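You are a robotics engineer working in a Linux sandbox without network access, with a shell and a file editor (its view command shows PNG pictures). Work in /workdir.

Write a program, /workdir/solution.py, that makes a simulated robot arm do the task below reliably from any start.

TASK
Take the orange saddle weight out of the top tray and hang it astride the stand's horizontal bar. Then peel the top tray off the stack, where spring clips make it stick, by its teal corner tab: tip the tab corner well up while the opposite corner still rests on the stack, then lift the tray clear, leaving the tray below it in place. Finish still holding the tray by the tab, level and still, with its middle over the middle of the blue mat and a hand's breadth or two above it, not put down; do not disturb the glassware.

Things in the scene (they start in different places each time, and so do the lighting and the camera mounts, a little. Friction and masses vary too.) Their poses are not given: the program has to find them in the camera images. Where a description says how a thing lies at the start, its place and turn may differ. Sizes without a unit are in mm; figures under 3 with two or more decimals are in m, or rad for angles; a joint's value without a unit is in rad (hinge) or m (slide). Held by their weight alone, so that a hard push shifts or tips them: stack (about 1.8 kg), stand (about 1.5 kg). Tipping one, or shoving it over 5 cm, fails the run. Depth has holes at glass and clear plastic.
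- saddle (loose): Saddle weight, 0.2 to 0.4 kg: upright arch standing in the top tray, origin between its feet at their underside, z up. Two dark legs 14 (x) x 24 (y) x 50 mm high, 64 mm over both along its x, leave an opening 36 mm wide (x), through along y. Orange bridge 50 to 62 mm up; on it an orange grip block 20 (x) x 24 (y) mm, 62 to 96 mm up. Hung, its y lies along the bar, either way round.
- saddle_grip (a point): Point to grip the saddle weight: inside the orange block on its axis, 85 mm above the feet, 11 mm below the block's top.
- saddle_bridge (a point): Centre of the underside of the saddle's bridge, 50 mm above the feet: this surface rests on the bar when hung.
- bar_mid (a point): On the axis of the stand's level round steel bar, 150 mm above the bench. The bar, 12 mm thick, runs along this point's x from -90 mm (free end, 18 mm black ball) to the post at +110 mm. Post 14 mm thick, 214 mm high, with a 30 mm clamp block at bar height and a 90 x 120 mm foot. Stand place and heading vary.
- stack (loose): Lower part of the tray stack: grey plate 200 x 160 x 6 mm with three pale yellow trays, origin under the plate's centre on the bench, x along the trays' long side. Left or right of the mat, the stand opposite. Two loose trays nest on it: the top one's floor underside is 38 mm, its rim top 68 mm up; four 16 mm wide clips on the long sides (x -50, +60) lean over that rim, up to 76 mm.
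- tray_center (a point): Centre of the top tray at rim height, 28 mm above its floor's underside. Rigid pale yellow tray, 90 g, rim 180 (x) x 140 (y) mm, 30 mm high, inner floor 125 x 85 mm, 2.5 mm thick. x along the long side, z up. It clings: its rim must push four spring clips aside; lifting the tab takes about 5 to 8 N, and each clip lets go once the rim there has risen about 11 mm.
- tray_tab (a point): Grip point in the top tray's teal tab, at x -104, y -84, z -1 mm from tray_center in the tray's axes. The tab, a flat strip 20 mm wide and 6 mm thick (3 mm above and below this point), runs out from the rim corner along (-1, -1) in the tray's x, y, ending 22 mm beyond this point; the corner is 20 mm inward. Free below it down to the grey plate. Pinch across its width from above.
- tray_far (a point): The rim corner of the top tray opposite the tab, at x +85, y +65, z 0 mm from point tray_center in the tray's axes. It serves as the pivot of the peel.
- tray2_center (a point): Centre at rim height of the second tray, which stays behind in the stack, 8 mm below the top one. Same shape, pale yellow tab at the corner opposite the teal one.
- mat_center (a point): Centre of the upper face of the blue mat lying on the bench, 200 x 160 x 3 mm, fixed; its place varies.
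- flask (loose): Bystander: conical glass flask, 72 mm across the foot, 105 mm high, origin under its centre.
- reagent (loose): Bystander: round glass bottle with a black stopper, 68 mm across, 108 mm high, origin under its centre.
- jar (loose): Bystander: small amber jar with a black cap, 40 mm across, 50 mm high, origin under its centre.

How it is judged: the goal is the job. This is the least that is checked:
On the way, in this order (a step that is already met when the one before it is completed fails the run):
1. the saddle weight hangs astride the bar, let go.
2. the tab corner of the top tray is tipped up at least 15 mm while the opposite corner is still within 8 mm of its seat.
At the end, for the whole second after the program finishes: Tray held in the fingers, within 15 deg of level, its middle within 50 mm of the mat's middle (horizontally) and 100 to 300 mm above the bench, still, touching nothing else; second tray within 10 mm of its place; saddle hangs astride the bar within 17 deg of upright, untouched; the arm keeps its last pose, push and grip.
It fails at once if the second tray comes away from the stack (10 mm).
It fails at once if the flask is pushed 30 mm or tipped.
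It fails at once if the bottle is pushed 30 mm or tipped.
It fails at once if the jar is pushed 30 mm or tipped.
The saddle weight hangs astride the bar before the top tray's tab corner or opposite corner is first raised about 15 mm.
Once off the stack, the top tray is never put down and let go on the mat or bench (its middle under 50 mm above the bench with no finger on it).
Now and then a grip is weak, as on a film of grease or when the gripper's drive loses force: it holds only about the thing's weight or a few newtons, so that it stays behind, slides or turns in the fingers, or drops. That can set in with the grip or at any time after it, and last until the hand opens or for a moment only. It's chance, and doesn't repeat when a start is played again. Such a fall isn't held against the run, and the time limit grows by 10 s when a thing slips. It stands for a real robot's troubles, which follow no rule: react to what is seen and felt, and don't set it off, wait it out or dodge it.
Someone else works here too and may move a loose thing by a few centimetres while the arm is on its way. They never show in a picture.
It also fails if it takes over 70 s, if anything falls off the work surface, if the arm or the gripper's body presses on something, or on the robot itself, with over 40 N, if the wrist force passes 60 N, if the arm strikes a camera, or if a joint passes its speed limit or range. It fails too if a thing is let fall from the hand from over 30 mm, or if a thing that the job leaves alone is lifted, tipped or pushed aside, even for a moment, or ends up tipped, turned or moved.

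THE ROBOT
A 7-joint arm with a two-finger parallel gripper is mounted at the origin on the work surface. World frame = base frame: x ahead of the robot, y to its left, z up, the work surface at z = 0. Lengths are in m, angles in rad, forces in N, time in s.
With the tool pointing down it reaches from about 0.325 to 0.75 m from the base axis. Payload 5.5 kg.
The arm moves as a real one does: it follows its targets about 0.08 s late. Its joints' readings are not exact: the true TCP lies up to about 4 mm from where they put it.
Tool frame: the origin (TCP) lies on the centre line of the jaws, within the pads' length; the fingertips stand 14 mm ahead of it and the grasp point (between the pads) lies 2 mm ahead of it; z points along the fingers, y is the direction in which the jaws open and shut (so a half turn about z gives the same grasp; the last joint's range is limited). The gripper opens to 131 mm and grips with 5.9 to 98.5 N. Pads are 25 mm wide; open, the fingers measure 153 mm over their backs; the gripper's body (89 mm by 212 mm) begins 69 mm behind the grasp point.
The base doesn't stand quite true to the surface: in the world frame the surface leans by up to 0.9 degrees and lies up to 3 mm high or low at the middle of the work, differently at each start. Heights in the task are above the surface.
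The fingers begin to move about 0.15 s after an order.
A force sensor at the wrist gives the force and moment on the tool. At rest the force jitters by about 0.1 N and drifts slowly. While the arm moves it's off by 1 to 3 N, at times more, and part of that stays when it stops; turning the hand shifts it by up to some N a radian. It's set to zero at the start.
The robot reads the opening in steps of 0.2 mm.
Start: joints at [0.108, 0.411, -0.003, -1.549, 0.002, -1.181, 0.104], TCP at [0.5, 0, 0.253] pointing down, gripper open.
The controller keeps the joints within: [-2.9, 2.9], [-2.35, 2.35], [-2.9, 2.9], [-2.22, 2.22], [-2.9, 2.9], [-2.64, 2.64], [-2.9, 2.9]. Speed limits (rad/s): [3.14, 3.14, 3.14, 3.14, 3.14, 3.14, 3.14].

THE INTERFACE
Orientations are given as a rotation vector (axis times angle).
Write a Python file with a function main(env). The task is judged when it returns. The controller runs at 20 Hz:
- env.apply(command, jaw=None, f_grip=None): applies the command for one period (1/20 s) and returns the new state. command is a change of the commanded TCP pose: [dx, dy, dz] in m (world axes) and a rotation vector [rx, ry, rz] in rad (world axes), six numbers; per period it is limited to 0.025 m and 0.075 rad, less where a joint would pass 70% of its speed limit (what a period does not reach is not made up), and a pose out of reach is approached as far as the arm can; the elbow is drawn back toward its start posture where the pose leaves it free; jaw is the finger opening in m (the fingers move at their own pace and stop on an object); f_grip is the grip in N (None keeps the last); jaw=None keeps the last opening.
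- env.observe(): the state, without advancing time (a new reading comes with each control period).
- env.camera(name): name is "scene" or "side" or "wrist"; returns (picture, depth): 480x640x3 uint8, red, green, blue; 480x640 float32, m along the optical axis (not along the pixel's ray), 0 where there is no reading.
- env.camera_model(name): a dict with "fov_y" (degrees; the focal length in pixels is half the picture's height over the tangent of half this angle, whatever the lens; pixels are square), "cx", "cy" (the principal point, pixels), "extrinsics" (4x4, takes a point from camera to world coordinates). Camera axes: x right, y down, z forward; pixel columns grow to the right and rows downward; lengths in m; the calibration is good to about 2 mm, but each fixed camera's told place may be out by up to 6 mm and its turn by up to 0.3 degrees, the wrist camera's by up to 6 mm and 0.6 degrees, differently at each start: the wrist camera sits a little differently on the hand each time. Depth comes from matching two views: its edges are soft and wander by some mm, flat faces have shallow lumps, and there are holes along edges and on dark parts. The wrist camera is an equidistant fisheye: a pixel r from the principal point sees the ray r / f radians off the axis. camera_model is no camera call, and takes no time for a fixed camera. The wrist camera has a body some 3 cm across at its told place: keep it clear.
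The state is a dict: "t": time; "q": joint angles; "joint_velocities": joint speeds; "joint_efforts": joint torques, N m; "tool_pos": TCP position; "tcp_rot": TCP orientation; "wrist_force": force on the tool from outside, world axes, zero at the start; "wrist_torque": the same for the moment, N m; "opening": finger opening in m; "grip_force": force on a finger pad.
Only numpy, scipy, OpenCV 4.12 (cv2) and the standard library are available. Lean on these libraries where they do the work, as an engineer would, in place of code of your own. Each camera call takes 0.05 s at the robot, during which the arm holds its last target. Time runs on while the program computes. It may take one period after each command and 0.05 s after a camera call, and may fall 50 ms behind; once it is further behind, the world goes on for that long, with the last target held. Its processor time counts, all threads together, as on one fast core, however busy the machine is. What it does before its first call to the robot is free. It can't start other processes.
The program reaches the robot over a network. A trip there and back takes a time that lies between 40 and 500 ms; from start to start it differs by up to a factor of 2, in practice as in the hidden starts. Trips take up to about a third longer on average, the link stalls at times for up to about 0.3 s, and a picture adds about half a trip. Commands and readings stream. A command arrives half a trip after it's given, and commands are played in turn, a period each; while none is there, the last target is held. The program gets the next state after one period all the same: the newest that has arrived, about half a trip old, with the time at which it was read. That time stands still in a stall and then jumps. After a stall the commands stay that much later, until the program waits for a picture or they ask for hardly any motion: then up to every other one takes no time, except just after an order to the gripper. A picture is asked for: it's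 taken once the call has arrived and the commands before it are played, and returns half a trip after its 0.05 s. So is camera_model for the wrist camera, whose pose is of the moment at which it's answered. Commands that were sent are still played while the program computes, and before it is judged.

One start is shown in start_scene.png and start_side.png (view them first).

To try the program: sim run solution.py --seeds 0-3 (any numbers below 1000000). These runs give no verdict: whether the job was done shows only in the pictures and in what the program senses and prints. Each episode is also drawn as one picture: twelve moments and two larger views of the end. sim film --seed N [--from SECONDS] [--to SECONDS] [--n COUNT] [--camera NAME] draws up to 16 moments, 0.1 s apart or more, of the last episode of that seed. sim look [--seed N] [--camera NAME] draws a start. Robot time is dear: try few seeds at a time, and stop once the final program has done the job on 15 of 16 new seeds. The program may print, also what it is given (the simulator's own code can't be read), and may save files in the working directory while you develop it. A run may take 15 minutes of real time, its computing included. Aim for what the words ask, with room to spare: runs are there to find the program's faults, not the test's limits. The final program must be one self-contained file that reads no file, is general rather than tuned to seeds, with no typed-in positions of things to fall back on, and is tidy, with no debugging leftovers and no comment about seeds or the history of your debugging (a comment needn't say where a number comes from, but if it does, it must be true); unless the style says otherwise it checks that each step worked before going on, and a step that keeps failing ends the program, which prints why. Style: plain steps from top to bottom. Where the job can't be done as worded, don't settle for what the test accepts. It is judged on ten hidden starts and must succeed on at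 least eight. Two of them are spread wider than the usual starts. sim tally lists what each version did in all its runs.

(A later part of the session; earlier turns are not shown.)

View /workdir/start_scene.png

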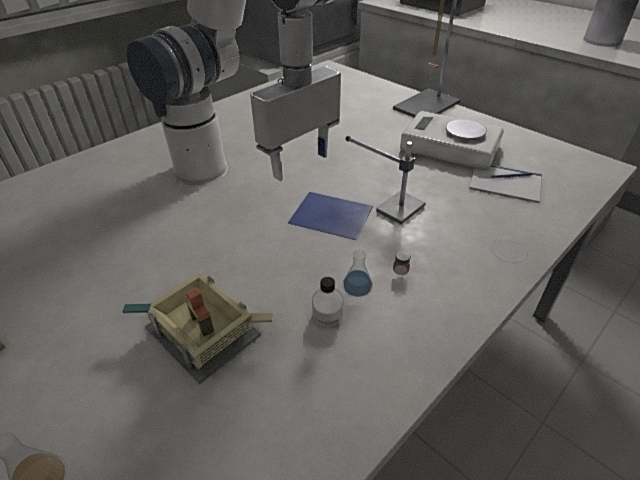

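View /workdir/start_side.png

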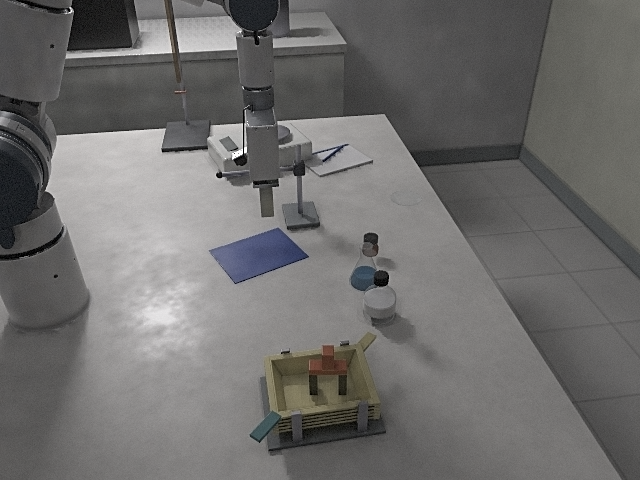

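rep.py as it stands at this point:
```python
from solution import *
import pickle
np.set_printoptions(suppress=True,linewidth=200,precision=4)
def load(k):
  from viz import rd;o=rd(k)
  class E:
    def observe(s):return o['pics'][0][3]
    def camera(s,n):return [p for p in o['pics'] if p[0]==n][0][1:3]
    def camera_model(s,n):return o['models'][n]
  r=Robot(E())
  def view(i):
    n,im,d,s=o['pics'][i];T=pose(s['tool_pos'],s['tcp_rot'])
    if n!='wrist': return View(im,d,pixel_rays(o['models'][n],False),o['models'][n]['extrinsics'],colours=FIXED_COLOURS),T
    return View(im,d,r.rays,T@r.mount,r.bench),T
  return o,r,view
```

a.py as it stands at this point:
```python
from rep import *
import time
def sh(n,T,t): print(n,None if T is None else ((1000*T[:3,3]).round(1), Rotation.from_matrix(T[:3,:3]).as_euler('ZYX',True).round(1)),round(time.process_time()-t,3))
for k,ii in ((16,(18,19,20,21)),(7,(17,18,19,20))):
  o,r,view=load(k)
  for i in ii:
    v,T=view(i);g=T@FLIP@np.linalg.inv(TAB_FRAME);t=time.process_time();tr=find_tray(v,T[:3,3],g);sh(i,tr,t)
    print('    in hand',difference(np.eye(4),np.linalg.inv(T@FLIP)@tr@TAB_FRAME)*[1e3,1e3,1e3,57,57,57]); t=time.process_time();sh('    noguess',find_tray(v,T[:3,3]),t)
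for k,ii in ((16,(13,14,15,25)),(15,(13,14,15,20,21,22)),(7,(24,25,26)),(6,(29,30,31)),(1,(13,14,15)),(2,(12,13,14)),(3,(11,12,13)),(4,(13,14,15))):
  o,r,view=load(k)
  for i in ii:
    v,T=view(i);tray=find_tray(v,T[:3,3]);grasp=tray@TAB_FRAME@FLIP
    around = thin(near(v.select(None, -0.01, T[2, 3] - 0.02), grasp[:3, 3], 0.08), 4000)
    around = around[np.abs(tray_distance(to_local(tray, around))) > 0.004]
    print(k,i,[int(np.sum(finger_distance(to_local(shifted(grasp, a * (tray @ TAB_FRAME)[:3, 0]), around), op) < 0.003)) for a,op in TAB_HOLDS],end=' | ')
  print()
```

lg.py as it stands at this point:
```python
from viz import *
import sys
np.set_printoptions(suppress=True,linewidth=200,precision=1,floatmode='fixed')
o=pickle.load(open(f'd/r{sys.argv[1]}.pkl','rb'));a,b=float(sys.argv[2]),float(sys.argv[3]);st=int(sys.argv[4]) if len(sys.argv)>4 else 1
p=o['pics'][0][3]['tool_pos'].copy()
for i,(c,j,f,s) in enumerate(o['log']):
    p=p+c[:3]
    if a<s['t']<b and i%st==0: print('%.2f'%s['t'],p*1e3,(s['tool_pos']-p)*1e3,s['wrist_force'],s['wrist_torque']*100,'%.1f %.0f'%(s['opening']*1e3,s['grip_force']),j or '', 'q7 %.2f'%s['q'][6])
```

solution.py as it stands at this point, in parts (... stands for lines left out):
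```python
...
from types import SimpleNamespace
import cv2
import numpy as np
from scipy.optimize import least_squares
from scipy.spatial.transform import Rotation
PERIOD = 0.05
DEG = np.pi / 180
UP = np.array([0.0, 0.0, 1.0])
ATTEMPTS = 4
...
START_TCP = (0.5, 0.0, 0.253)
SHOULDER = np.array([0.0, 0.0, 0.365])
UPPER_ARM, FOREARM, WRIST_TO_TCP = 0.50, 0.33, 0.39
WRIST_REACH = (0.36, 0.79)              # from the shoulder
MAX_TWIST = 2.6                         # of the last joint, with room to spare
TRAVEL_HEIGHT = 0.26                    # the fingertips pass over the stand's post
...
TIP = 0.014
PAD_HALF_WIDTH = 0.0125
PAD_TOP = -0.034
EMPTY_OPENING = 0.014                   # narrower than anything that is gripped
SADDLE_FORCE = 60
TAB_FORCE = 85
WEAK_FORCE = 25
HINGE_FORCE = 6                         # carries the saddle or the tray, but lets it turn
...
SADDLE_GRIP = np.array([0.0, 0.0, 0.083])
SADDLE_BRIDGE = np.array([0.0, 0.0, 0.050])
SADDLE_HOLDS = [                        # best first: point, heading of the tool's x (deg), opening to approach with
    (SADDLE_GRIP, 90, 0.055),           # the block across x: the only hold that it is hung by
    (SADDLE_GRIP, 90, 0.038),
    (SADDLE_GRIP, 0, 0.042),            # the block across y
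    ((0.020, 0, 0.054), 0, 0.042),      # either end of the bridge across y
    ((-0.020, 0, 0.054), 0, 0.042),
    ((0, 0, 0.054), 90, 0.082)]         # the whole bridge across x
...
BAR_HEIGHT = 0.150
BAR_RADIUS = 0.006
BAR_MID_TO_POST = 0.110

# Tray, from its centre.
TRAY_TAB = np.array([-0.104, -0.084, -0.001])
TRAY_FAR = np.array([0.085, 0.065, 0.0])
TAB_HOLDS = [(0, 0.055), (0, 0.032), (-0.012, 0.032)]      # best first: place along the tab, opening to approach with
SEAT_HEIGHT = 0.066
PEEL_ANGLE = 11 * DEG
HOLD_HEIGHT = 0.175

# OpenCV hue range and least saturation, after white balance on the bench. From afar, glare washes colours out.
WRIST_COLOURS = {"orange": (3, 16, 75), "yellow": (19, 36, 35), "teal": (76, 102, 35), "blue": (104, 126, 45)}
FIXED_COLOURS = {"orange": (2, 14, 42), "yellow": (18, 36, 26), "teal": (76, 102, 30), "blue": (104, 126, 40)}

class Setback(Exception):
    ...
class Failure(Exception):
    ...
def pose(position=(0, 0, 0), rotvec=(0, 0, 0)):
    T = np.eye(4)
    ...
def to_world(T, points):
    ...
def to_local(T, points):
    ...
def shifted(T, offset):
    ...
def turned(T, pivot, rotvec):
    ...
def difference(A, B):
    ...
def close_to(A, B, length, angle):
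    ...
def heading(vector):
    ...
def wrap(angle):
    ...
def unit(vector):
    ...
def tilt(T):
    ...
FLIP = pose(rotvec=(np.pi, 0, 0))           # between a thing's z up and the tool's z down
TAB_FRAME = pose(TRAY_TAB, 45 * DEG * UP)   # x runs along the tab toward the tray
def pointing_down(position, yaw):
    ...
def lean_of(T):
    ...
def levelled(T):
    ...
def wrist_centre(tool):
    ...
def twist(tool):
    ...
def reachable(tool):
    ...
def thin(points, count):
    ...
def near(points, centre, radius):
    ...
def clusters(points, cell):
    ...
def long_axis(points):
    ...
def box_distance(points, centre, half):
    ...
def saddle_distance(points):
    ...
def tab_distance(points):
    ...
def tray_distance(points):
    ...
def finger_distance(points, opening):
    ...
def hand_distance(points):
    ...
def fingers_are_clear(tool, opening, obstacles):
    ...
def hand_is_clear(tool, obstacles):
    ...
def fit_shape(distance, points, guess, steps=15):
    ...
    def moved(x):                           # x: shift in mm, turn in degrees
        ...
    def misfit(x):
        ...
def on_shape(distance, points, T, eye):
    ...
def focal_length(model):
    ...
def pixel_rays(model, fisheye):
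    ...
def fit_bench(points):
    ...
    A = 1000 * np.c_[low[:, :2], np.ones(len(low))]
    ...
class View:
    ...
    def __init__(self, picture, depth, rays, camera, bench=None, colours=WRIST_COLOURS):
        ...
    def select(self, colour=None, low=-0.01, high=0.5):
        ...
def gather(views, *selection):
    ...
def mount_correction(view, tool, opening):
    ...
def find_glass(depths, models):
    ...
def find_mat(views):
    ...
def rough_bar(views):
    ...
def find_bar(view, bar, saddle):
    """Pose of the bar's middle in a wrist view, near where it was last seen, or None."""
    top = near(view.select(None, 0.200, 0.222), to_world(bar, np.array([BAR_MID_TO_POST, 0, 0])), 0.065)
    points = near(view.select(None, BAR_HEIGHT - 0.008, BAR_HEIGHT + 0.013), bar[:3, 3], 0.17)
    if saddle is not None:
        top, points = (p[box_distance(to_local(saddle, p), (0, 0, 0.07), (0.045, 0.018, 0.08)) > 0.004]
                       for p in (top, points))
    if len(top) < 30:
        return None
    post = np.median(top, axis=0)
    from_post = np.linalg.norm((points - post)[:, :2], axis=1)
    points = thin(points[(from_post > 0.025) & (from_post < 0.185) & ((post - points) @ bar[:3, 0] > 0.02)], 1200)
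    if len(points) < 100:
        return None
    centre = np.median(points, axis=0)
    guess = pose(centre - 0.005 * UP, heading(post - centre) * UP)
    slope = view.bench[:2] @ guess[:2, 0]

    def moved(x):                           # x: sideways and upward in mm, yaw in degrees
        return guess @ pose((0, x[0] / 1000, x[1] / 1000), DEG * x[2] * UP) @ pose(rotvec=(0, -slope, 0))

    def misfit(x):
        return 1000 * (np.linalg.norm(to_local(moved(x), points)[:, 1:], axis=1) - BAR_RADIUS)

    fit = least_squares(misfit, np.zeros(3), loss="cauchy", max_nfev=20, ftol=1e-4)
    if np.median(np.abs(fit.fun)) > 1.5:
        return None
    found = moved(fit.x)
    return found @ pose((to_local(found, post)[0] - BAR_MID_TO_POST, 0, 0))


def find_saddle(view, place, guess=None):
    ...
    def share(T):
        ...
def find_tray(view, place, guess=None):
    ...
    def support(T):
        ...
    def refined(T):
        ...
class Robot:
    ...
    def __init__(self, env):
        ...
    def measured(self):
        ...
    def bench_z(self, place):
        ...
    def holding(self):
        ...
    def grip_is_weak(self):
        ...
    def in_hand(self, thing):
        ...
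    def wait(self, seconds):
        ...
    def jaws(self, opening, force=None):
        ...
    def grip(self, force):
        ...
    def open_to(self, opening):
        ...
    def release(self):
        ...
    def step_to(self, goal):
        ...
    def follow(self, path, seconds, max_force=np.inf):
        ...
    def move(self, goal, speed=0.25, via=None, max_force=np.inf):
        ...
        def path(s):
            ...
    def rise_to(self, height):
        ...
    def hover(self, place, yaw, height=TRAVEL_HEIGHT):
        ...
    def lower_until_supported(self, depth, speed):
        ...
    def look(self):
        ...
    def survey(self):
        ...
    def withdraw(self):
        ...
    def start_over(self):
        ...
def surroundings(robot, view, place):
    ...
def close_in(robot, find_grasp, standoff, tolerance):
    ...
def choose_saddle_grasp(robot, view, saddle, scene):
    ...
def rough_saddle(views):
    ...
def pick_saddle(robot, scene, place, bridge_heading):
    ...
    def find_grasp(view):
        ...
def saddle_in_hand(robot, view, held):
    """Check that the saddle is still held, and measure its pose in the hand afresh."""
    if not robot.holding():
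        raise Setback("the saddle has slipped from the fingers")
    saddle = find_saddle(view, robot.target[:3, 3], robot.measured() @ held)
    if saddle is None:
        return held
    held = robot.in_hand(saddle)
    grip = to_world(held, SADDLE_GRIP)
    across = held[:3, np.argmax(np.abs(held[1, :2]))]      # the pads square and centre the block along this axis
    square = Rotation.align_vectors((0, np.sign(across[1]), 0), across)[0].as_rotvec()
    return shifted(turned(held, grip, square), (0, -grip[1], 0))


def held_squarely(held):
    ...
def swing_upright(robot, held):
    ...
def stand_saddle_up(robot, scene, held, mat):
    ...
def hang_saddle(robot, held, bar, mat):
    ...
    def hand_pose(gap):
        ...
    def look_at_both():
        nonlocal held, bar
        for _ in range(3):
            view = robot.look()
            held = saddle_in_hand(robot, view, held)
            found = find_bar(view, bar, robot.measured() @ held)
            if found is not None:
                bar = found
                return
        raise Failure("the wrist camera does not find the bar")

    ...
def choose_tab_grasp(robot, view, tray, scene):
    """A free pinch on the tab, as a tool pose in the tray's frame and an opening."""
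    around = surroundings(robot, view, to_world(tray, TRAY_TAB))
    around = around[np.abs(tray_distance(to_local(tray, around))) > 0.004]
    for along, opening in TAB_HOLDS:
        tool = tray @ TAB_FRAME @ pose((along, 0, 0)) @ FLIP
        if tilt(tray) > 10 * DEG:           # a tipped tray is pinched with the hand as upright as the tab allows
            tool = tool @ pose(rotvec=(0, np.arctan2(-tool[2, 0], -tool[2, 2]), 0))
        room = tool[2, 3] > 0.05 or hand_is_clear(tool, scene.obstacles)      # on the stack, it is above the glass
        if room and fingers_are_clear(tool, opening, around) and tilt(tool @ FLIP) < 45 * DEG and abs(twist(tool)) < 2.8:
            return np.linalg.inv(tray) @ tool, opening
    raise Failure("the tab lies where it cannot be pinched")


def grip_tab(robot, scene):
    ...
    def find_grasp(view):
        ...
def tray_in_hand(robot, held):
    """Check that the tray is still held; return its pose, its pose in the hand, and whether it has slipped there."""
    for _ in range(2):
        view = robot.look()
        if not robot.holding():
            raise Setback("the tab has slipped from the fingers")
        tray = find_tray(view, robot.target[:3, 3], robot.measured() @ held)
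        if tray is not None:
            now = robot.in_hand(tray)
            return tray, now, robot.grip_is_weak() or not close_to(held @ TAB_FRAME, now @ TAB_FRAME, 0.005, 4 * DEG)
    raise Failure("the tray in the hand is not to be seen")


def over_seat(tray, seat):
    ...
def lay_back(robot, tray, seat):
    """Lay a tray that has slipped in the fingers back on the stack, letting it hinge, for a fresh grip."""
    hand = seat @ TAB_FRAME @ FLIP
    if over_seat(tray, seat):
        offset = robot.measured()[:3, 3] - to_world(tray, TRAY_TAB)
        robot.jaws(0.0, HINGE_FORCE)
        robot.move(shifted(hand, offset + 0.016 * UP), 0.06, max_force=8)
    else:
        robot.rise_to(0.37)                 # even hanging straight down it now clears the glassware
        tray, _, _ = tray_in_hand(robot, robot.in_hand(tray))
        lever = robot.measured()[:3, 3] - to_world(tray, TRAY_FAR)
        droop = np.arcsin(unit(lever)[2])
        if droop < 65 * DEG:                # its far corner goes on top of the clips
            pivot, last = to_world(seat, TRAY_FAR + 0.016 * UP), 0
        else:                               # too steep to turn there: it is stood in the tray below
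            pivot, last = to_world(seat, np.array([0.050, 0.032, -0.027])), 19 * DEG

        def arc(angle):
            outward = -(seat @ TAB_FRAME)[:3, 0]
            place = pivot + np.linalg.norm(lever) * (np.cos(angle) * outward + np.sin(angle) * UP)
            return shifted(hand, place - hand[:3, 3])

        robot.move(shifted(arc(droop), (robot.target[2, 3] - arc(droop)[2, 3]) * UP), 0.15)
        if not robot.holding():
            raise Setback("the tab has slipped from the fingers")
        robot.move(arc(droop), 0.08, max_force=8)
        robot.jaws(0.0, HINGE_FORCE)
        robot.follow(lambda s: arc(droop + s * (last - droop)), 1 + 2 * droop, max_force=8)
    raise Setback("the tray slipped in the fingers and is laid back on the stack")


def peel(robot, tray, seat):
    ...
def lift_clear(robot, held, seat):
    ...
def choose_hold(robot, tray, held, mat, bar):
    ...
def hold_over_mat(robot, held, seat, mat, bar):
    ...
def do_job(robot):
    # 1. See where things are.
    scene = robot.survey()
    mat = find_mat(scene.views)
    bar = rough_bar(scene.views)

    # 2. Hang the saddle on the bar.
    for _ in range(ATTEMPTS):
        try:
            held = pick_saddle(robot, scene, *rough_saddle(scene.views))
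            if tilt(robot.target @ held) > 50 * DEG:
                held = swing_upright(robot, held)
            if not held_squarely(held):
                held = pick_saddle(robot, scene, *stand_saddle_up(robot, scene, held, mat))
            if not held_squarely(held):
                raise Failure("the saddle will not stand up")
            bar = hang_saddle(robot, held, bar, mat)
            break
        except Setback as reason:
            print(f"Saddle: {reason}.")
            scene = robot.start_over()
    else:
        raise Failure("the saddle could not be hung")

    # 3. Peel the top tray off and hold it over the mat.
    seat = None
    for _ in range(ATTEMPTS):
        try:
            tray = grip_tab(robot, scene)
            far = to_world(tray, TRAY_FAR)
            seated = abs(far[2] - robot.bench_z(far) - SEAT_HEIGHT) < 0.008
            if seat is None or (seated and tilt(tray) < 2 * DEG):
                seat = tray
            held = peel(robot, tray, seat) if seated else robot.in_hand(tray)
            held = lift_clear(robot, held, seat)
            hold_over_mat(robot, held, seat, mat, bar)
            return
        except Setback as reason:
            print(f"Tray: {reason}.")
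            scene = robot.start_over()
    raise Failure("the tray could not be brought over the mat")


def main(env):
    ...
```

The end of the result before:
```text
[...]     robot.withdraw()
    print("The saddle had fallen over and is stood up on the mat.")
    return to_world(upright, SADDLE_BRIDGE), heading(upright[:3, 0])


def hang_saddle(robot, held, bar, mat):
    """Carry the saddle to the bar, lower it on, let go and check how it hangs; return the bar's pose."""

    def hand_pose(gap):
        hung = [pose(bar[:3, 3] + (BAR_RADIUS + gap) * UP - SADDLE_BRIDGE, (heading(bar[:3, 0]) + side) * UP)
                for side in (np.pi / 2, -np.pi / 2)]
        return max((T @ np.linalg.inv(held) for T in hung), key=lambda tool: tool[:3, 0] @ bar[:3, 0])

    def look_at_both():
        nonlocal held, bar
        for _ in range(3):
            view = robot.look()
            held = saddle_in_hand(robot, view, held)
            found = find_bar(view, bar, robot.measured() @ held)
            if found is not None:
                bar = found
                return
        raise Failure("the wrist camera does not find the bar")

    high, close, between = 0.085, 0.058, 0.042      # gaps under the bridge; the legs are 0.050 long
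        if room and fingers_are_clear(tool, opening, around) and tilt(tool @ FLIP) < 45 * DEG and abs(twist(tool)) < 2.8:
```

```bash
cd /workdir; python3 - <<'E'
s=open('solution.py').read()
def rep(a,b):
    global s
    assert s.count(a)==1,a
    s=s.replace(a,b)
rep("SEAT_HEIGHT = 0.066\n","")
rep('''            far = to_world(tray, TRAY_FAR)
            seated = abs(far[2] - robot.bench_z(far) - SEAT_HEIGHT) < 0.008
''','''            seated = seat is None or abs((to_world(tray, TRAY_FAR) - to_world(seat, TRAY_FAR))[2]) < 0.008
''')
rep("top = near(view.select(None, 0.200, 0.222), to_world(bar, np.array([BAR_MID_TO_POST, 0, 0])), 0.065)",
    "top = near(view.select(None, 0.163, 0.222), to_world(bar, np.array([BAR_MID_TO_POST, 0, 0])), 0.075)")
rep('''                bar = found
                return
''','''                bar = found
                return
            robot.rise_to(robot.target[2, 3] + 0.03)      # for a wider view
''')
rep('''        if room and fingers_are_clear(tool, opening, around) and tilt(tool @ FLIP) < 45 * DEG and abs(twist(tool)) < 2.8:
''','''        in_range = tilt(tool @ FLIP) < 45 * DEG and abs(twist(tool)) < 2.8
        if room and in_range and fingers_are_clear(tool, opening, around):
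''')
open('solution.py','w').write(s)
E
cat > a.py <<'E'
from rep import *
for k,ii in ((1,(9,10,11,12)),(3,(8,9,10)),(4,(9,10,11,12)),(14,(17,18,19,20,21)),(15,(8,9,10,11,12))):
  o,r,view=load(k);bar=rough_bar([view(2)[0],view(3)[0]])
  for i in ii:
    v,T=view(i);s=find_saddle(v,T[:3,3]);b=find_bar(v,bar,s);print(k,i,b[:3,3],round(heading(b[:3,0])/DEG,1),'h %.4f'%(b[2,3]-r.bench_z(b[:,3])))
E
python3 a.py
mk(){ (cat solution.py wrap.py inj.py; echo "PLAN=$1") > dev.py; }; F(){ grep -v "find_bar\|mount_\|rough_" | sed 's/err \[[^]]*\]//; s/array//g' | cut -c1-150; }
mk "[('hold_over_mat',12,'weak',0),('lay_back',20,'flick',1)]"; sim run dev.py --seeds 14-15 | grep -v find_saddle | F
```

```text
1 9 [0.4224 0.2351 0.1465] -8.8 h 0.1478
1 10 [0.4216 0.2364 0.1472] -8.9 h 0.1484
1 11 [0.4221 0.2362 0.1468] -9.1 h 0.1480
1 12 [0.4219 0.2365 0.1466] -9.0 h 0.1478
3 8 [ 0.602  -0.3321  0.146 ] -12.3 h 0.1498
3 9 [ 0.6173 -0.3407  0.1457] -12.2 h 0.1494
3 10 [ 0.6189 -0.3414  0.1469] -12.1 h 0.1506
4 9 [0.6261 0.318  0.1526] -12.3 h 0.1486
4 10 [0.6265 0.3193 0.1548] -12.5 h 0.1509
4 11 [0.6269 0.3177 0.1542] -12.4 h 0.1503
4 12 [0.6262 0.3179 0.1535] -12.5 h 0.1496
14 17 [0.5979 0.2421 0.1515] -10.5 h 0.1489
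14 18 [0.599  0.2398 0.1503] -9.9 h 0.1477
14 19 [0.5994 0.24   0.1504] -10.5 h 0.1477
14 20 [0.5994 0.2397 0.1504] -10.5 h 0.1477
14 21 [0.5992 0.2401 0.1506] -10.5 h 0.1480
15 8 [0.4534 0.2307 0.1523] -13.7 h 0.1501
15 9 [0.4531 0.2314 0.1534] -13.6 h 0.1512
15 10 [0.4523 0.2314 0.1522] -13.5 h 0.1501
15 11 [0.4518 0.2315 0.1519] -13.5 h 0.1498
15 12 [0.4525 0.2309 0.1523] -13.8 h 0.1502
seed 14: ran (52.52 s, 0.49 s of it while the program computed)
  peaks (forces smoothed over 0.04 s; joint_speed as a share of its limit): {'wrist_N': 12.92, 'joint_speed': 0.61}
  printed:
    look#1 t=0.7 [500.   1. 252.]  F [-0.  -0.1  0. ] op 131.1 g 0 q7 0.10
    look#4 t=3.1 [ 501. -129.  258.]  F [-0.1  0.1 -0.4] op 131.1 g 0 q7 1.08
    look#5 t=4.6 [ 504. -160.  162.]  F [-0.1  0.2  0. ] op 55.0 g 0 q7 1.11
    look#6 t=5.9 [ 505. -161.  121.]  F [-0.1 -0.  -0.1] op 55.0 g 0 q7 1.14
    look#7 t=7.5 [ 507. -162.  149.]  F [-0.1  0.  -2.5] op 19.8 g 60 q7 1.16
    look#8 t=10.9 [577. 259. 278.]  F [-0.1  0.3 -2.4] op 19.8 g 60 q7 0.55
    look#9 t=11.9 [576. 264. 244.]  F [ 0.1  0.  -2.4] op 19.8 g 60 q7 0.52
    look#10 t=14.0 [576. 263. 200.]  F [ 0.1  0.2 -2.7] op 19.8 g 60 q7 0.49
    look#11 t=17.1 [577. 264. 188.]  F [-0.  -0.1 -2.2] op 19.8 g 60 q7 0.47
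    look#12 t=18.8 [577. 263. 268.]  F [ 0. -0.  0.] op 55.0 g 0 q7 0.47
    The saddle hangs 0.7 deg from upright, 0.0 mm off centre.
    look#13 t=21.6 [ 420. -269.  260.]  F [ 0.  -0.2 -0.1] op 55.0 g 0 q7 -1.44
        find_tray (([ 499. , -165.8,   67.6]), ([12.9, -0.5, -0. ]))
    look#14 t=23.3 [ 416. -271.  100.]  F [ 0.  -0.2  0.2] op 55.0 g 0 q7 -1.50
        find_tray (([ 499.7, -166.7,   67.5]), ([13.1, -0.5, -0. ]))
    look#15 t=24.6 [ 417. -272.   65.]  F [ 0.  -0.1 -0. ] op 55.0 g 0 q7 -1.51
        find_tray (([ 500.3, -166.3,   67.3]), ([13.2, -0.5, -0.1]))
    look#16 t=27.7 [ 421. -270.  114.]  F [ 0.8 -0.8 -0.8] op 19.0 g 85 q7 -1.27
        find_tray (([ 502.4, -165.7,   89.1]), ([12.5,  8.6, -7.5]))
    The tab is 49 mm up, the far corner 0.1 mm.
    look#17 t=29.3 [ 421. -269.  154.]  F [ 0.1 -0.2 -0.8] op 19.0 g 85 q7 -1.28
        find_tray (([ 502. , -164.7,  128.1]), ([12.7,  8.8, -7.6]))
    look#18 t=30.2 [ 419. -271.  174.]  F [ 0.1 -0.2 -0.9] op 19.0 g 85 q7 -1.51
        find_tray (([ 501.6, -165.3,  175. ]), ([13.4,  0. , -0.1]))
    INJECT hold_over_mat weak 30.7583
    look#19 t=32.0 [467. -60. 173.]  F [ 0.3  0.3 -1. ] op 20.0 g 6 q7 -1.06
        find_tray (([535.2,  25.5,  98.7]), ([  7.8,  24.3, -26. ]))
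    INJECT lay_back flick 32.975
    look#20 t=33.8 [467. -61. 370.]  F [ 0.1 -0.1 -1.1] op 20.0 g 6 q7 -1.04
        find_tray (([481.7, -63. , 220.6]), ([-26.7,  44.7, -81.9]))
    Tray: the tray slipped in the fingers and is laid back on the stack.
    look#21 t=38.5 [499.   0. 258.]  F [ 0.1  0.3 -0.1] op 55.0 g 0 q7 0.06
    look#24 t=41.4 [ 219. -371.  260.]  F [ 0.2 -0.  -0.2] op 55.0 g 0 q7 -2.13
        find_tray (([ 241.5, -239.8,   28. ]), ([41.9, -0.3, -0.3]))
    look#25 t=43.3 [ 220. -371.   61.]  F [-0.1 -0.3  0. ] op 55.0 g 0 q7 -2.50
        find_tray (([ 241.4, -240.9,   27.5]), ([42.1, -0.1, -0.3]))
    look#26 t=44.6 [ 220. -372.   26.]  F [ 0.1  0.1 -0.1] op 55.0 g 0 q7 -2.52
        find_tray (([ 241.7, -240.1,   27.2]), ([42.3, -0.2, -0.4]))
    look#27 t=46.8 [ 221. -373.   67.]  F [ 0.  -0.3 -1.2] op 19.0 g 85 q7 -2.53
        find_tray (([ 241.7, -240.3,   67. ]), ([42.4,  0. , -0.6]))
    look#28 t=48.2 [ 220. -373.  170.]  F [ 0.1  0.  -1.3] op 19.0 g 85 q7 -2.50
        find_tray (([ 241.1, -240.6,  171.2]), ([42.2,  0.1, -0. ]))
    look#29 t=51.1 [529. -87. 174.]  F [ 0.1 -0.1 -1. ] op 19.0 g 85 q7 -1.57
        find_tray (([549.9,  45.6, 175.3]), ([42.4, -0. , -0. ]))
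    The tray is held 0.0 deg from level, 175 mm above the bench and 1 mm from the mat's middle.
    Done.
    saved 17
seed 15: ran (83.13 s, 0.68 s of it while the program computed)
  peaks (forces smoothed over 0.04 s; joint_speed as a share of its limit): {'wrist_N': 14.87, 'joint_speed': 0.31}
  printed:
    look#1 t=0.9 [499.   1. 249.]  F [ 0.2 -0.2  0. ] op 131.1 g 0 q7 0.10
    look#4 t=3.7 [567. 178. 260.]  F [-0.6 -0.1  0.2] op 131.1 g 0 q7 -0.94
    look#5 t=5.2 [568. 210. 165.]  F [-0.2 -0.2  0.5] op 55.0 g 0 q7 -0.89
    look#6 t=6.6 [568. 213. 122.]  F [-0.6 -0.2  0.1] op 55.0 g 0 q7 -0.91
    look#7 t=8.6 [570. 213. 149.]  F [-0.3 -0.4 -1.2] op 20.0 g 19 q7 -0.92
    Saddle: the saddle is not firm in the fingers.
    look#8 t=13.6 [500.   0. 260.]  F [-0.1 -0.3  0.2] op 55.0 g 0 q7 0.03
    look#11 t=16.3 [567. 178. 260.]  F [-0.3 -0.1  0.1] op 55.0 g 0 q7 -0.98
    look#12 t=17.8 [570. 210. 165.]  F [-0.2 -0.6  0.3] op 55.0 g 0 q7 -0.92
    look#13 t=19.2 [571. 212. 123.]  F [-0.4 -0.6  0.4] op 55.0 g 0 q7 -0.94
    look#14 t=20.9 [572. 213. 149.]  F [-0.  -0.2 -1.9] op 19.8 g 60 q7 -0.95
    look#15 t=24.8 [ 673. -242.  267.]  F [ 0.3  0.  -2.3] op 19.8 g 60 q7 -0.06
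    look#16 t=25.8 [ 671. -243.  242.]  F [ 0.  -0.2 -2. ] op 19.8 g 60 q7 -0.14
    look#17 t=28.2 [ 671. -243.  197.]  F [ 0.1 -0.1 -2.2] op 19.8 g 60 q7 -0.11
    look#18 t=30.7 [ 671. -243.  185.]  F [-0.  -0.2 -1.8] op 19.8 g 60 q7 -0.10
    look#19 t=32.5 [ 672. -243.  266.]  F [ 0.2 -0.1  0.5] op 55.0 g 0 q7 -0.10
    The saddle hangs 1.2 deg from upright, -0.0 mm off centre.
    look#20 t=35.0 [452. 152. 260.]  F [-0.1 -0.1  0.4] op 55.0 g 0 q7 -0.01
        find_tray (([569.4, 204.6,  64.8]), ([-15.1,   0.5,   0.7]))
    look#21 t=36.8 [446. 150.  98.]  F [-0.4 -0.1  0.4] op 55.0 g 0 q7 -0.08
        find_tray (([570.8, 203.7,  64.6]), ([-14.8,   0.6,   0.7]))
    look#22 t=38.2 [447. 149.  62.]  F [-0.1 -0.2  0.6] op 55.0 g 0 q7 -0.12
        find_tray (([571.9, 203.9,  64.9]), ([-14.8,   0.6,   0.8]))
    look#23 t=41.4 [453. 151. 110.]  F [-1.4 -2.9  0.3] op 19.0 g 85 q7 -0.09
        find_tray (([573.5, 203.8,  86.3]), ([-15.6,   9.2,  -6.3]))
    The tab is 47 mm up, the far corner 0.7 mm.
    look#24 t=43.1 [453. 151. 150.]  F [-0.2  0.1 -0.6] op 19.0 g 85 q7 -0.09
        find_tray (([573.3, 204.6, 125.2]), ([-15.2,   9.7,  -6.6]))
    look#25 t=44.1 [451. 150. 174.]  F [ 0.2 -0.1 -0.9] op 19.0 g 85 q7 -0.11
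        find_tray (([574.1, 204.9, 176.3]), ([-14.8,  -0.1,   0.1]))
    INJECT hold_over_mat weak 44.625
    look#26 t=46.3 [ 404. -127.  168.]  F [-0.2 -0.2 -0.1] op 20.0 g 6 q7 -0.78
        find_tray (([494.9, -89.7,  80.7]), ([-24. ,  29.2, -33.4]))
    INJECT lay_back flick 47.275
    look#27 t=48.1 [ 405. -126.  370.]  F [ 0.1 -0.  -0.4] op 20.0 g 6 q7 -0.73
        find_tray (([ 461.7, -108.9,  238.9]), ([-37. ,  40.3, -56. ]))
    Tray: the tray slipped in the fingers and is laid back on the stack.
    look#28 t=58.5 [500.   0. 258.]  F [-0.  -0.4  0. ] op 55.0 g 0 q7 0.06
    look#31 t=60.5 [459. 134. 260.]  F [-0.1 -0.3  0.4] op 55.0 g 0 q7 -0.19
        find_tray (([570.9, 197.8,  76.9]), ([-9.3,  0.2,  0.4]))
    look#32 t=62.3 [455. 131. 110.]  F [-0.  -0.   0.7] op 55.0 g 0 q7 -0.25
        find_tray (([572.5, 199.5,  76.7]), ([-8.7,  0.4,  0.7]))
    look#33 t=63.6 [456. 132.  75.]  F [-0.1 -0.4  0.3] op 55.0 g 0 q7 -0.29
        find_tray (([573.2, 198.7,  76.7]), ([-8.9,  0.4,  0.7]))
    look#34 t=65.9 [457. 132. 115.]  F [-0.1  0.1 -0.3] op 19.0 g 85 q7 -0.29
        find_tray (([570.2, 198.7,  92.1]), ([-8.6,  7.2, -4.9]))
    Tray: the tray slipped in the fingers and is laid back on the stack.
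    look#35 t=70.4 [500.   0. 259.]  F [ 0.1 -0.2  0.1] op 55.0 g 0 q7 0.06
    look#38 t=72.5 [456. 149. 260.]  F [-0.3  0.2  0.3] op 55.0 g 0 q7 -0.07
        find_tray (([571.7, 204. ,  71.2]), ([-13.3,   0.5,   5.7]))
    look#39 t=74.3 [451. 144.  97.]  F [ 0.  -0.1  0.3] op 55.0 g 0 q7 -0.30
        find_tray (([574.3, 204. ,  71.4]), ([-13.3,   0.4,   5.7]))
    look#40 t=75.9 [453. 147.  62.]  F [-0.1 -0.2  0.4] op 55.0 g 0 q7 -0.32
        find_tray (([574.6, 203.9,  71.4]), ([-13.1,   0.4,   5.8]))
    look#41 t=78.1 [454. 147. 103.]  F [-0.1 -0.2 -0.7] op 19.0 g 85 q7 -0.31
        find_tray (([575.3, 204.4, 111.3]), ([-13.2,   0.7,   5.6]))
    look#42 t=79.4 [454. 146. 174.]  F [-0.2 -0.1 -0.8] op 19.0 g 85 q7 -0.16
        find_tray (([575.3, 204.6, 175.7]), ([-13. ,  -0.1,  -0.1]))
    look#43 t=81.6 [ 406. -131.  169.]  F [-0.3 -0.  -0.4] op 19.0 g 85 q7 -0.82
        find_tray (([527.4, -72.4, 170.7]), ([-13.1,  -0. ,  -0. ]))
    The tray is held 0.0 deg from level, 175 mm above the bench and 1 mm from the mat's middle.
    Done.
    saved 18
seed 14 drawn, picture: /workdir/pics/film_22_14.png
seed 15 drawn, picture: /workdir/pics/film_22_15.png
2 run
```

```bash
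cd /workdir; python3 lg.py 17 33.7 37.5 2 | cut -c1-120; sim film --seed 14 --from 32.8 --to 38 --n 12 --camera side
```

View /workdir/pics/part_2_14.png

```text
33.97 [469.1 -63.5 369.3] [-2.3  2.1  0.6] [ 0.0 -0.2 -1.1] [0.7 2.1 0.3] 20.0 6  q7 -1.04
34.07 [474.7 -72.2 369.3] [-7.2 10.4  1.3] [-0.5  0.6 -1.1] [8.2 7.3 0.6] 20.0 6  q7 -1.04
34.17 [483.1 -85.3 369.3] [-11.8  18.5   2.8] [-0.1  1.1 -0.7] [10.6  6.7 -0.2] 20.0 6  q7 -1.05
34.27 [ 493.3 -101.2  369.3] [-14.6  22.2   1.6] [-0.2  0.4 -1.5] [-0.9 -0.7 -0.4] 20.0 6  q7 -1.07
34.33 [ 503.9 -117.7  369.3] [-21.2  32.2   0.9] [-0.6  1.0 -1.6] [ 8.2 11.6 -0.5] 20.0 6  q7 -1.08
34.47 [ 513.3 -132.5  369.3] [-16.4  23.8   0.1] [ 2.1 -0.8  0.5] [-11.4 -18.1  -0.6] 20.0 6  q7 -1.12
34.58 [ 520.4 -143.6  369.3] [-20.6  29.0  -1.1] [-2.7  2.8 -2.3] [36.0 45.9 -0.2] 20.0 6  q7 -1.13
34.67 [ 524.3 -149.6  369.3] [-14.5  23.2   1.4] [ 0.1 -0.4 -0.0] [-4.5 -4.9 -0.1] 20.0 6  q7 -1.15
34.77 [ 524.8 -150.4  368.8] [-7.0  9.7  0.5] [ 0.6 -0.7 -0.7] [ 1.0 -7.1  0.4] 20.0 6  q7 -1.17
34.87 [ 524.8 -150.4  364.8] [-2.0  0.9  3.5] [ 0.5 -0.8 -1.0] [-6.9 -4.6 -0.5] 20.0 6  q7 -1.18
34.97 [ 524.8 -150.4  357.3] [-0.2 -1.5 11.2] [ 0.4 -0.7 -1.1] [-7.0 -6.2 -0.6] 20.0 6  q7 -1.18
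35.07 [ 524.8 -150.4  347.0] [ 0.7 -0.8 21.3] [0.1 0.8 0.2] [ 8.5 -1.0  0.3] 20.0 6  q7 -1.18
35.17 [ 524.8 -150.4  335.1] [ 1.0 -1.0 26.8] [-0.3 -0.4 -0.7] [-2.8  4.5 -0.5] 20.0 6  q7 -1.18
35.27 [ 524.8 -150.4  322.8] [ 1.0 -0.7 29.3] [-0.1  0.2 -0.9] [-3.8  3.6 -0.2] 20.0 6  q7 -1.18
35.37 [ 524.8 -150.4  311.5] [ 0.9 -0.6 29.7] [-0.1  0.2 -1.4] [4.9 1.7 0.6] 20.0 6  q7 -1.18
35.46 [ 524.8 -150.4  302.5] [ 0.6 -1.5 27.4] [ 0.1 -0.3 -0.9] [ 0.5  3.2 -0.8] 20.0 6  q7 -1.18
35.57 [ 524.8 -150.4  296.6] [ 0.5 -1.6 20.3] [-0.0 -0.1 -0.6] [0.8 2.6 0.3] 20.0 6  q7 -1.19
35.67 [ 524.8 -150.4  294.6] [ 0.3 -1.1 11.9] [ 0.4  0.1 -0.7] [ 4.0  2.2 -1.1] 20.0 6  q7 -1.19
35.77 [ 524.7 -150.5  294.6] [-0.0 -1.1  3.8] [-0.0 -0.0 -1.2] [ 1.8  3.0 -1.1] 20.0 6  q7 -1.19
35.87 [ 524.2 -151.3  294.5] [ 0.5 -0.6  1.4] [-1.1 -0.3  6.3] [-3.1 33.3 -2.2] 20.0 6  q7 -1.19
35.97 [ 523.3 -152.8  294.2] [1.7 0.9 1.5] [-1.8  0.1  8.6] [ 2.8 53.2 -3.0] 20.0 6  q7 -1.19
36.08 [ 524.2 -151.3  294.5] [ 0.5 -0.8  1.1] [-2.1  0.0 10.2] [-1.5 57.5 -2.1] 20.0 6  q7 -1.19
36.17 [ 524.7 -150.5  294.6] [-0.1 -1.7  0.8] [-2.3  0.3 13.3] [-4.0 64.2 -4.7] 20.0 6  q7 -1.19
36.27 [ 524.8 -150.4  294.6] [-0.6 -2.2  0.4] [-2.1 -0.3 12.0] [-10.6  60.2  -3.6] 20.0 6 0.055 q7 -1.19
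36.37 [ 524.8 -150.4  294.6] [-0.5 -2.0  0.5] [-2.3  0.1 12.0] [-7.8 60.2 -2.6] 20.0 6  q7 -1.19
36.48 [ 524.8 -150.4  294.6] [-0.5 -1.9  0.5] [-2.1  0.3 11.9] [-6.2 61.3 -3.0] 20.0 6  q7 -1.19
36.57 [ 524.8 -150.4  294.6] [-0.6 -1.7 -0.1] [-0.3  0.4  0.5] [ 2.8  3.2 -0.2] 22.6 0  q7 -1.19
36.67 [ 524.8 -150.4  294.6] [-0.4 -0.6 -0.5] [0.0 0.1 0.1] [0.1 3.1 0.4] 43.6 0  q7 -1.19
36.77 [ 524.8 -150.4  294.6] [-0.1  0.3 -1.3] [ 0.0  0.2 -0.8] [2.6 2.9 0.4] 53.3 0  q7 -1.18
36.87 [ 524.3 -147.6  294.0] [ 0.5 -2.8 -0.5] [0.1 0.1 0.2] [-0.2  1.2  0.6] 54.7 0  q7 -1.18
36.98 [ 523.0 -139.4  292.1] [  1.6 -11.6   1.0] [-0.0 -0.0  0.1] [-0.9  1.8  0.7] 55.0 0  q7 -1.18
37.08 [ 520.8 -126.4  289.0] [  3.1 -24.3   3.7] [ 0.2 -0.4 -0.3] [-2.8  1.7  0.8] 55.0 0  q7 -1.17
37.17 [ 518.1 -109.5  285.1] [  5.6 -35.5   6.4] [ 0.5 -0.8  0.0] [-2.0 -2.7  1.1] 55.0 0  q7 -1.11
37.27 [514.9 -90.1 280.6] [  7.1 -44.0   8.5] [-0.1 -1.1  0.1] [-9.0  1.4 -0.2] 55.0 0  q7 -1.02
37.37 [511.6 -69.5 275.8] [  8.1 -50.1  10.1] [ 0.2 -1.0 -0.2] [-4.3  1.0  0.7] 55.0 0  q7 -0.91
37.47 [508.3 -49.4 271.1] [  8.5 -51.4  10.6] [-0.7  0.3  0.4] [-1.6  2.0  0.4] 55.0 0  q7 -0.76
picture: /workdir/pics/part_2_14.png
```

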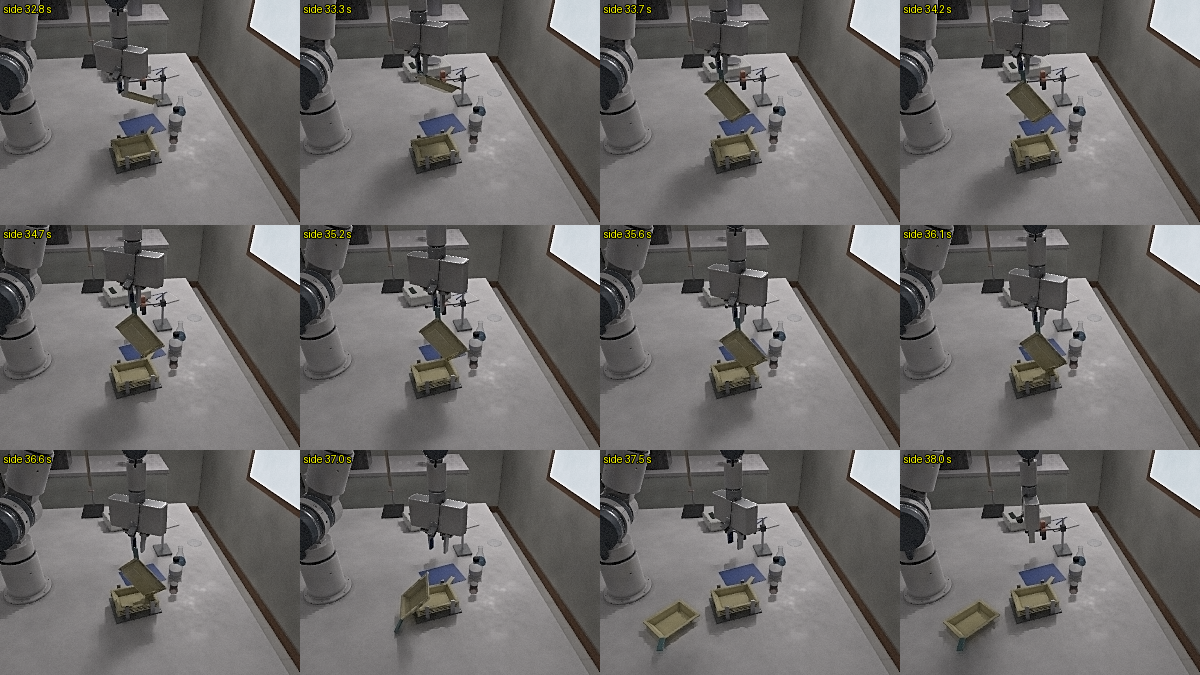

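```bash
cd /workdir; python3 - <<'E'
s=open('solution.py').read()
def rep(a,b):
    global s
    assert s.count(a)==1,a
    s=s.replace(a,b)
rep("0.032, -0.027]","0.032, -0.024]")
rep('''        robot.move(shifted(hand, offset + 0.016 * UP), 0.06, max_force=8)
''','''        down = robot.move(shifted(hand, offset + 0.016 * UP), 0.05, max_force=22)
''')
rep('''        robot.move(arc(droop), 0.08, max_force=8)
        robot.jaws(0.0, HINGE_FORCE)
        robot.follow(lambda s: arc(droop + s * (last - droop)), 1 + 2 * droop, max_force=8)
''','''        robot.move(shifted(arc(droop), 0.01 * UP), 0.08)
        robot.jaws(0.0, HINGE_FORCE)
        robot.move(arc(droop), 0.02)
        down = robot.follow(lambda s: arc(droop + s * (last - droop)), 1 + 2 * droop, max_force=22)
    if not robot.holding():
        raise Setback("the tab has slipped from the fingers")
    if not down:
        raise Failure("the tray jams as it is laid back on the stack")
''')
rep('''        if not robot.holding():
            raise Setback("the tab has slipped from the fingers")
        robot.move(shifted(arc(droop), 0.01''','''        robot.move(shifted(arc(droop), 0.01''')
open('solution.py','w').write(s)
E
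mk(){ (cat solution.py wrap.py inj.py; echo "PLAN=$1") > dev.py; }; F(){ grep -v "find_bar\|mount_\|rough_" | sed 's/err \[[^]]*\]//; s/array//g' | cut -c1-150; }
mk "[('hold_over_mat',12,'weak',0),('lay_back',20,'flick',1)]"; sim run dev.py --seeds 14 | grep -v find_saddle | F | sed '4,27d'
```

```text
seed 14: ran (75.34 s, 0.75 s of it while the program computed)
  peaks (forces smoothed over 0.04 s; joint_speed as a share of its limit): {'wrist_N': 11.98, 'joint_speed': 0.57}
  printed:
    INJECT hold_over_mat weak 30.7167
    look#19 t=31.9 [467. -61. 174.]  F [ 0.3  0.1 -0.9] op 20.0 g 6 q7 -1.06
        find_tray (([530.4,  17.4,  84.9]), ([  5. ,  28.9, -32.1]))
    INJECT lay_back flick 32.9833
    look#20 t=33.7 [467. -62. 369.]  F [-0.1 -0.1 -0.9] op 20.0 g 6 q7 -1.04
        find_tray (([493.3, -43.8, 223.2]), ([-18.2,  43.6, -70.1]))
    Tray: the tray slipped in the fingers and is laid back on the stack.
    look#21 t=43.9 [501.   1. 261.]  F [ 0.2 -0.1 -0.1] op 55.0 g 0 q7 0.08
    look#24 t=46.5 [ 422. -301.  259.]  F [ 0.1 -0.2 -0.1] op 55.0 g 0 q7 -1.59
        find_tray (([ 487.7, -201.5,   92.3]), ([ 16.9,   9. , -16.4]))
    look#25 t=47.9 [ 414. -307.  166.]  F [ 0.1 -0.2  0. ] op 55.0 g 0 q7 -1.67
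        find_tray (([ 487.4, -202.3,   92. ]), ([ 17.4,   9. , -16.5]))
    look#26 t=49.2 [ 416. -309.  130.]  F [0.2 0.1 0.1] op 55.0 g 0 q7 -1.69
        find_tray (([ 487.6, -202.5,   91.9]), ([ 17.4,   9.1, -16.5]))
    look#27 t=52.3 [ 417. -309.  130.]  F [ 0.2 -0.1 -0.4] op 19.8 g 20 q7 -1.70
        find_tray (([ 486.9, -202.2,   91.7]), ([ 17.6,   9.4, -16.5]))
    look#28 t=54.1 [ 417. -309.  369.]  F [ 0.  -0.1 -1.1] op 19.0 g 85 q7 -1.66
        find_tray (([ 485.9, -205.6,  319.9]), ([ 16.8,  11.8, -21. ]))
    Tray: the tray slipped in the fingers and is laid back on the stack.
    look#29 t=63.6 [501.  -0. 261.]  F [-0.1 -0.1 -0.1] op 55.0 g 0 q7 0.08
    look#32 t=65.8 [ 438. -273.  259.]  F [ 0.  -0.1  0.1] op 55.0 g 0 q7 -1.50
        find_tray (([ 507.5, -166.3,   79.5]), ([17.3, -0.4, -0. ]))
    look#33 t=67.5 [ 433. -278.  112.]  F [ 0.1 -0.1  0.1] op 55.0 g 0 q7 -1.56
        find_tray (([ 507.7, -167.4,   79.1]), ([17.5, -0.5, -0.1]))
    look#34 t=68.8 [ 433. -279.   77.]  F [ 0.2 -0.4  0.1] op 55.0 g 0 q7 -1.57
        find_tray (([ 507.9, -167.4,   78.8]), ([17.5, -0.5, -0. ]))
    look#35 t=70.9 [ 434. -279.  117.]  F [ 0.2 -0.3 -1. ] op 19.0 g 85 q7 -1.57
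        find_tray (([ 508.2, -167.4,  119.1]), ([17.5, -0.4, -0.3]))
    look#36 t=72.1 [ 434. -279.  173.]  F [-0.1 -0.2 -1.2] op 19.0 g 85 q7 -1.57
        find_tray (([ 508.6, -167.2,  174.7]), ([17.5, -0. , -0.1]))
    look#37 t=73.9 [475. -66. 174.]  F [ 0.  -0.2 -0.9] op 19.0 g 85 q7 -1.13
        find_tray (([549.3,  45.5, 175.7]), ([17.7, -0.1, -0.1]))
    The tray is held 0.1 deg from level, 175 mm above the bench and 1 mm from the mat's middle.
    Done.
    saved 19
seed 14 drawn, picture: /workdir/pics/film_23_14.png
1 run
```

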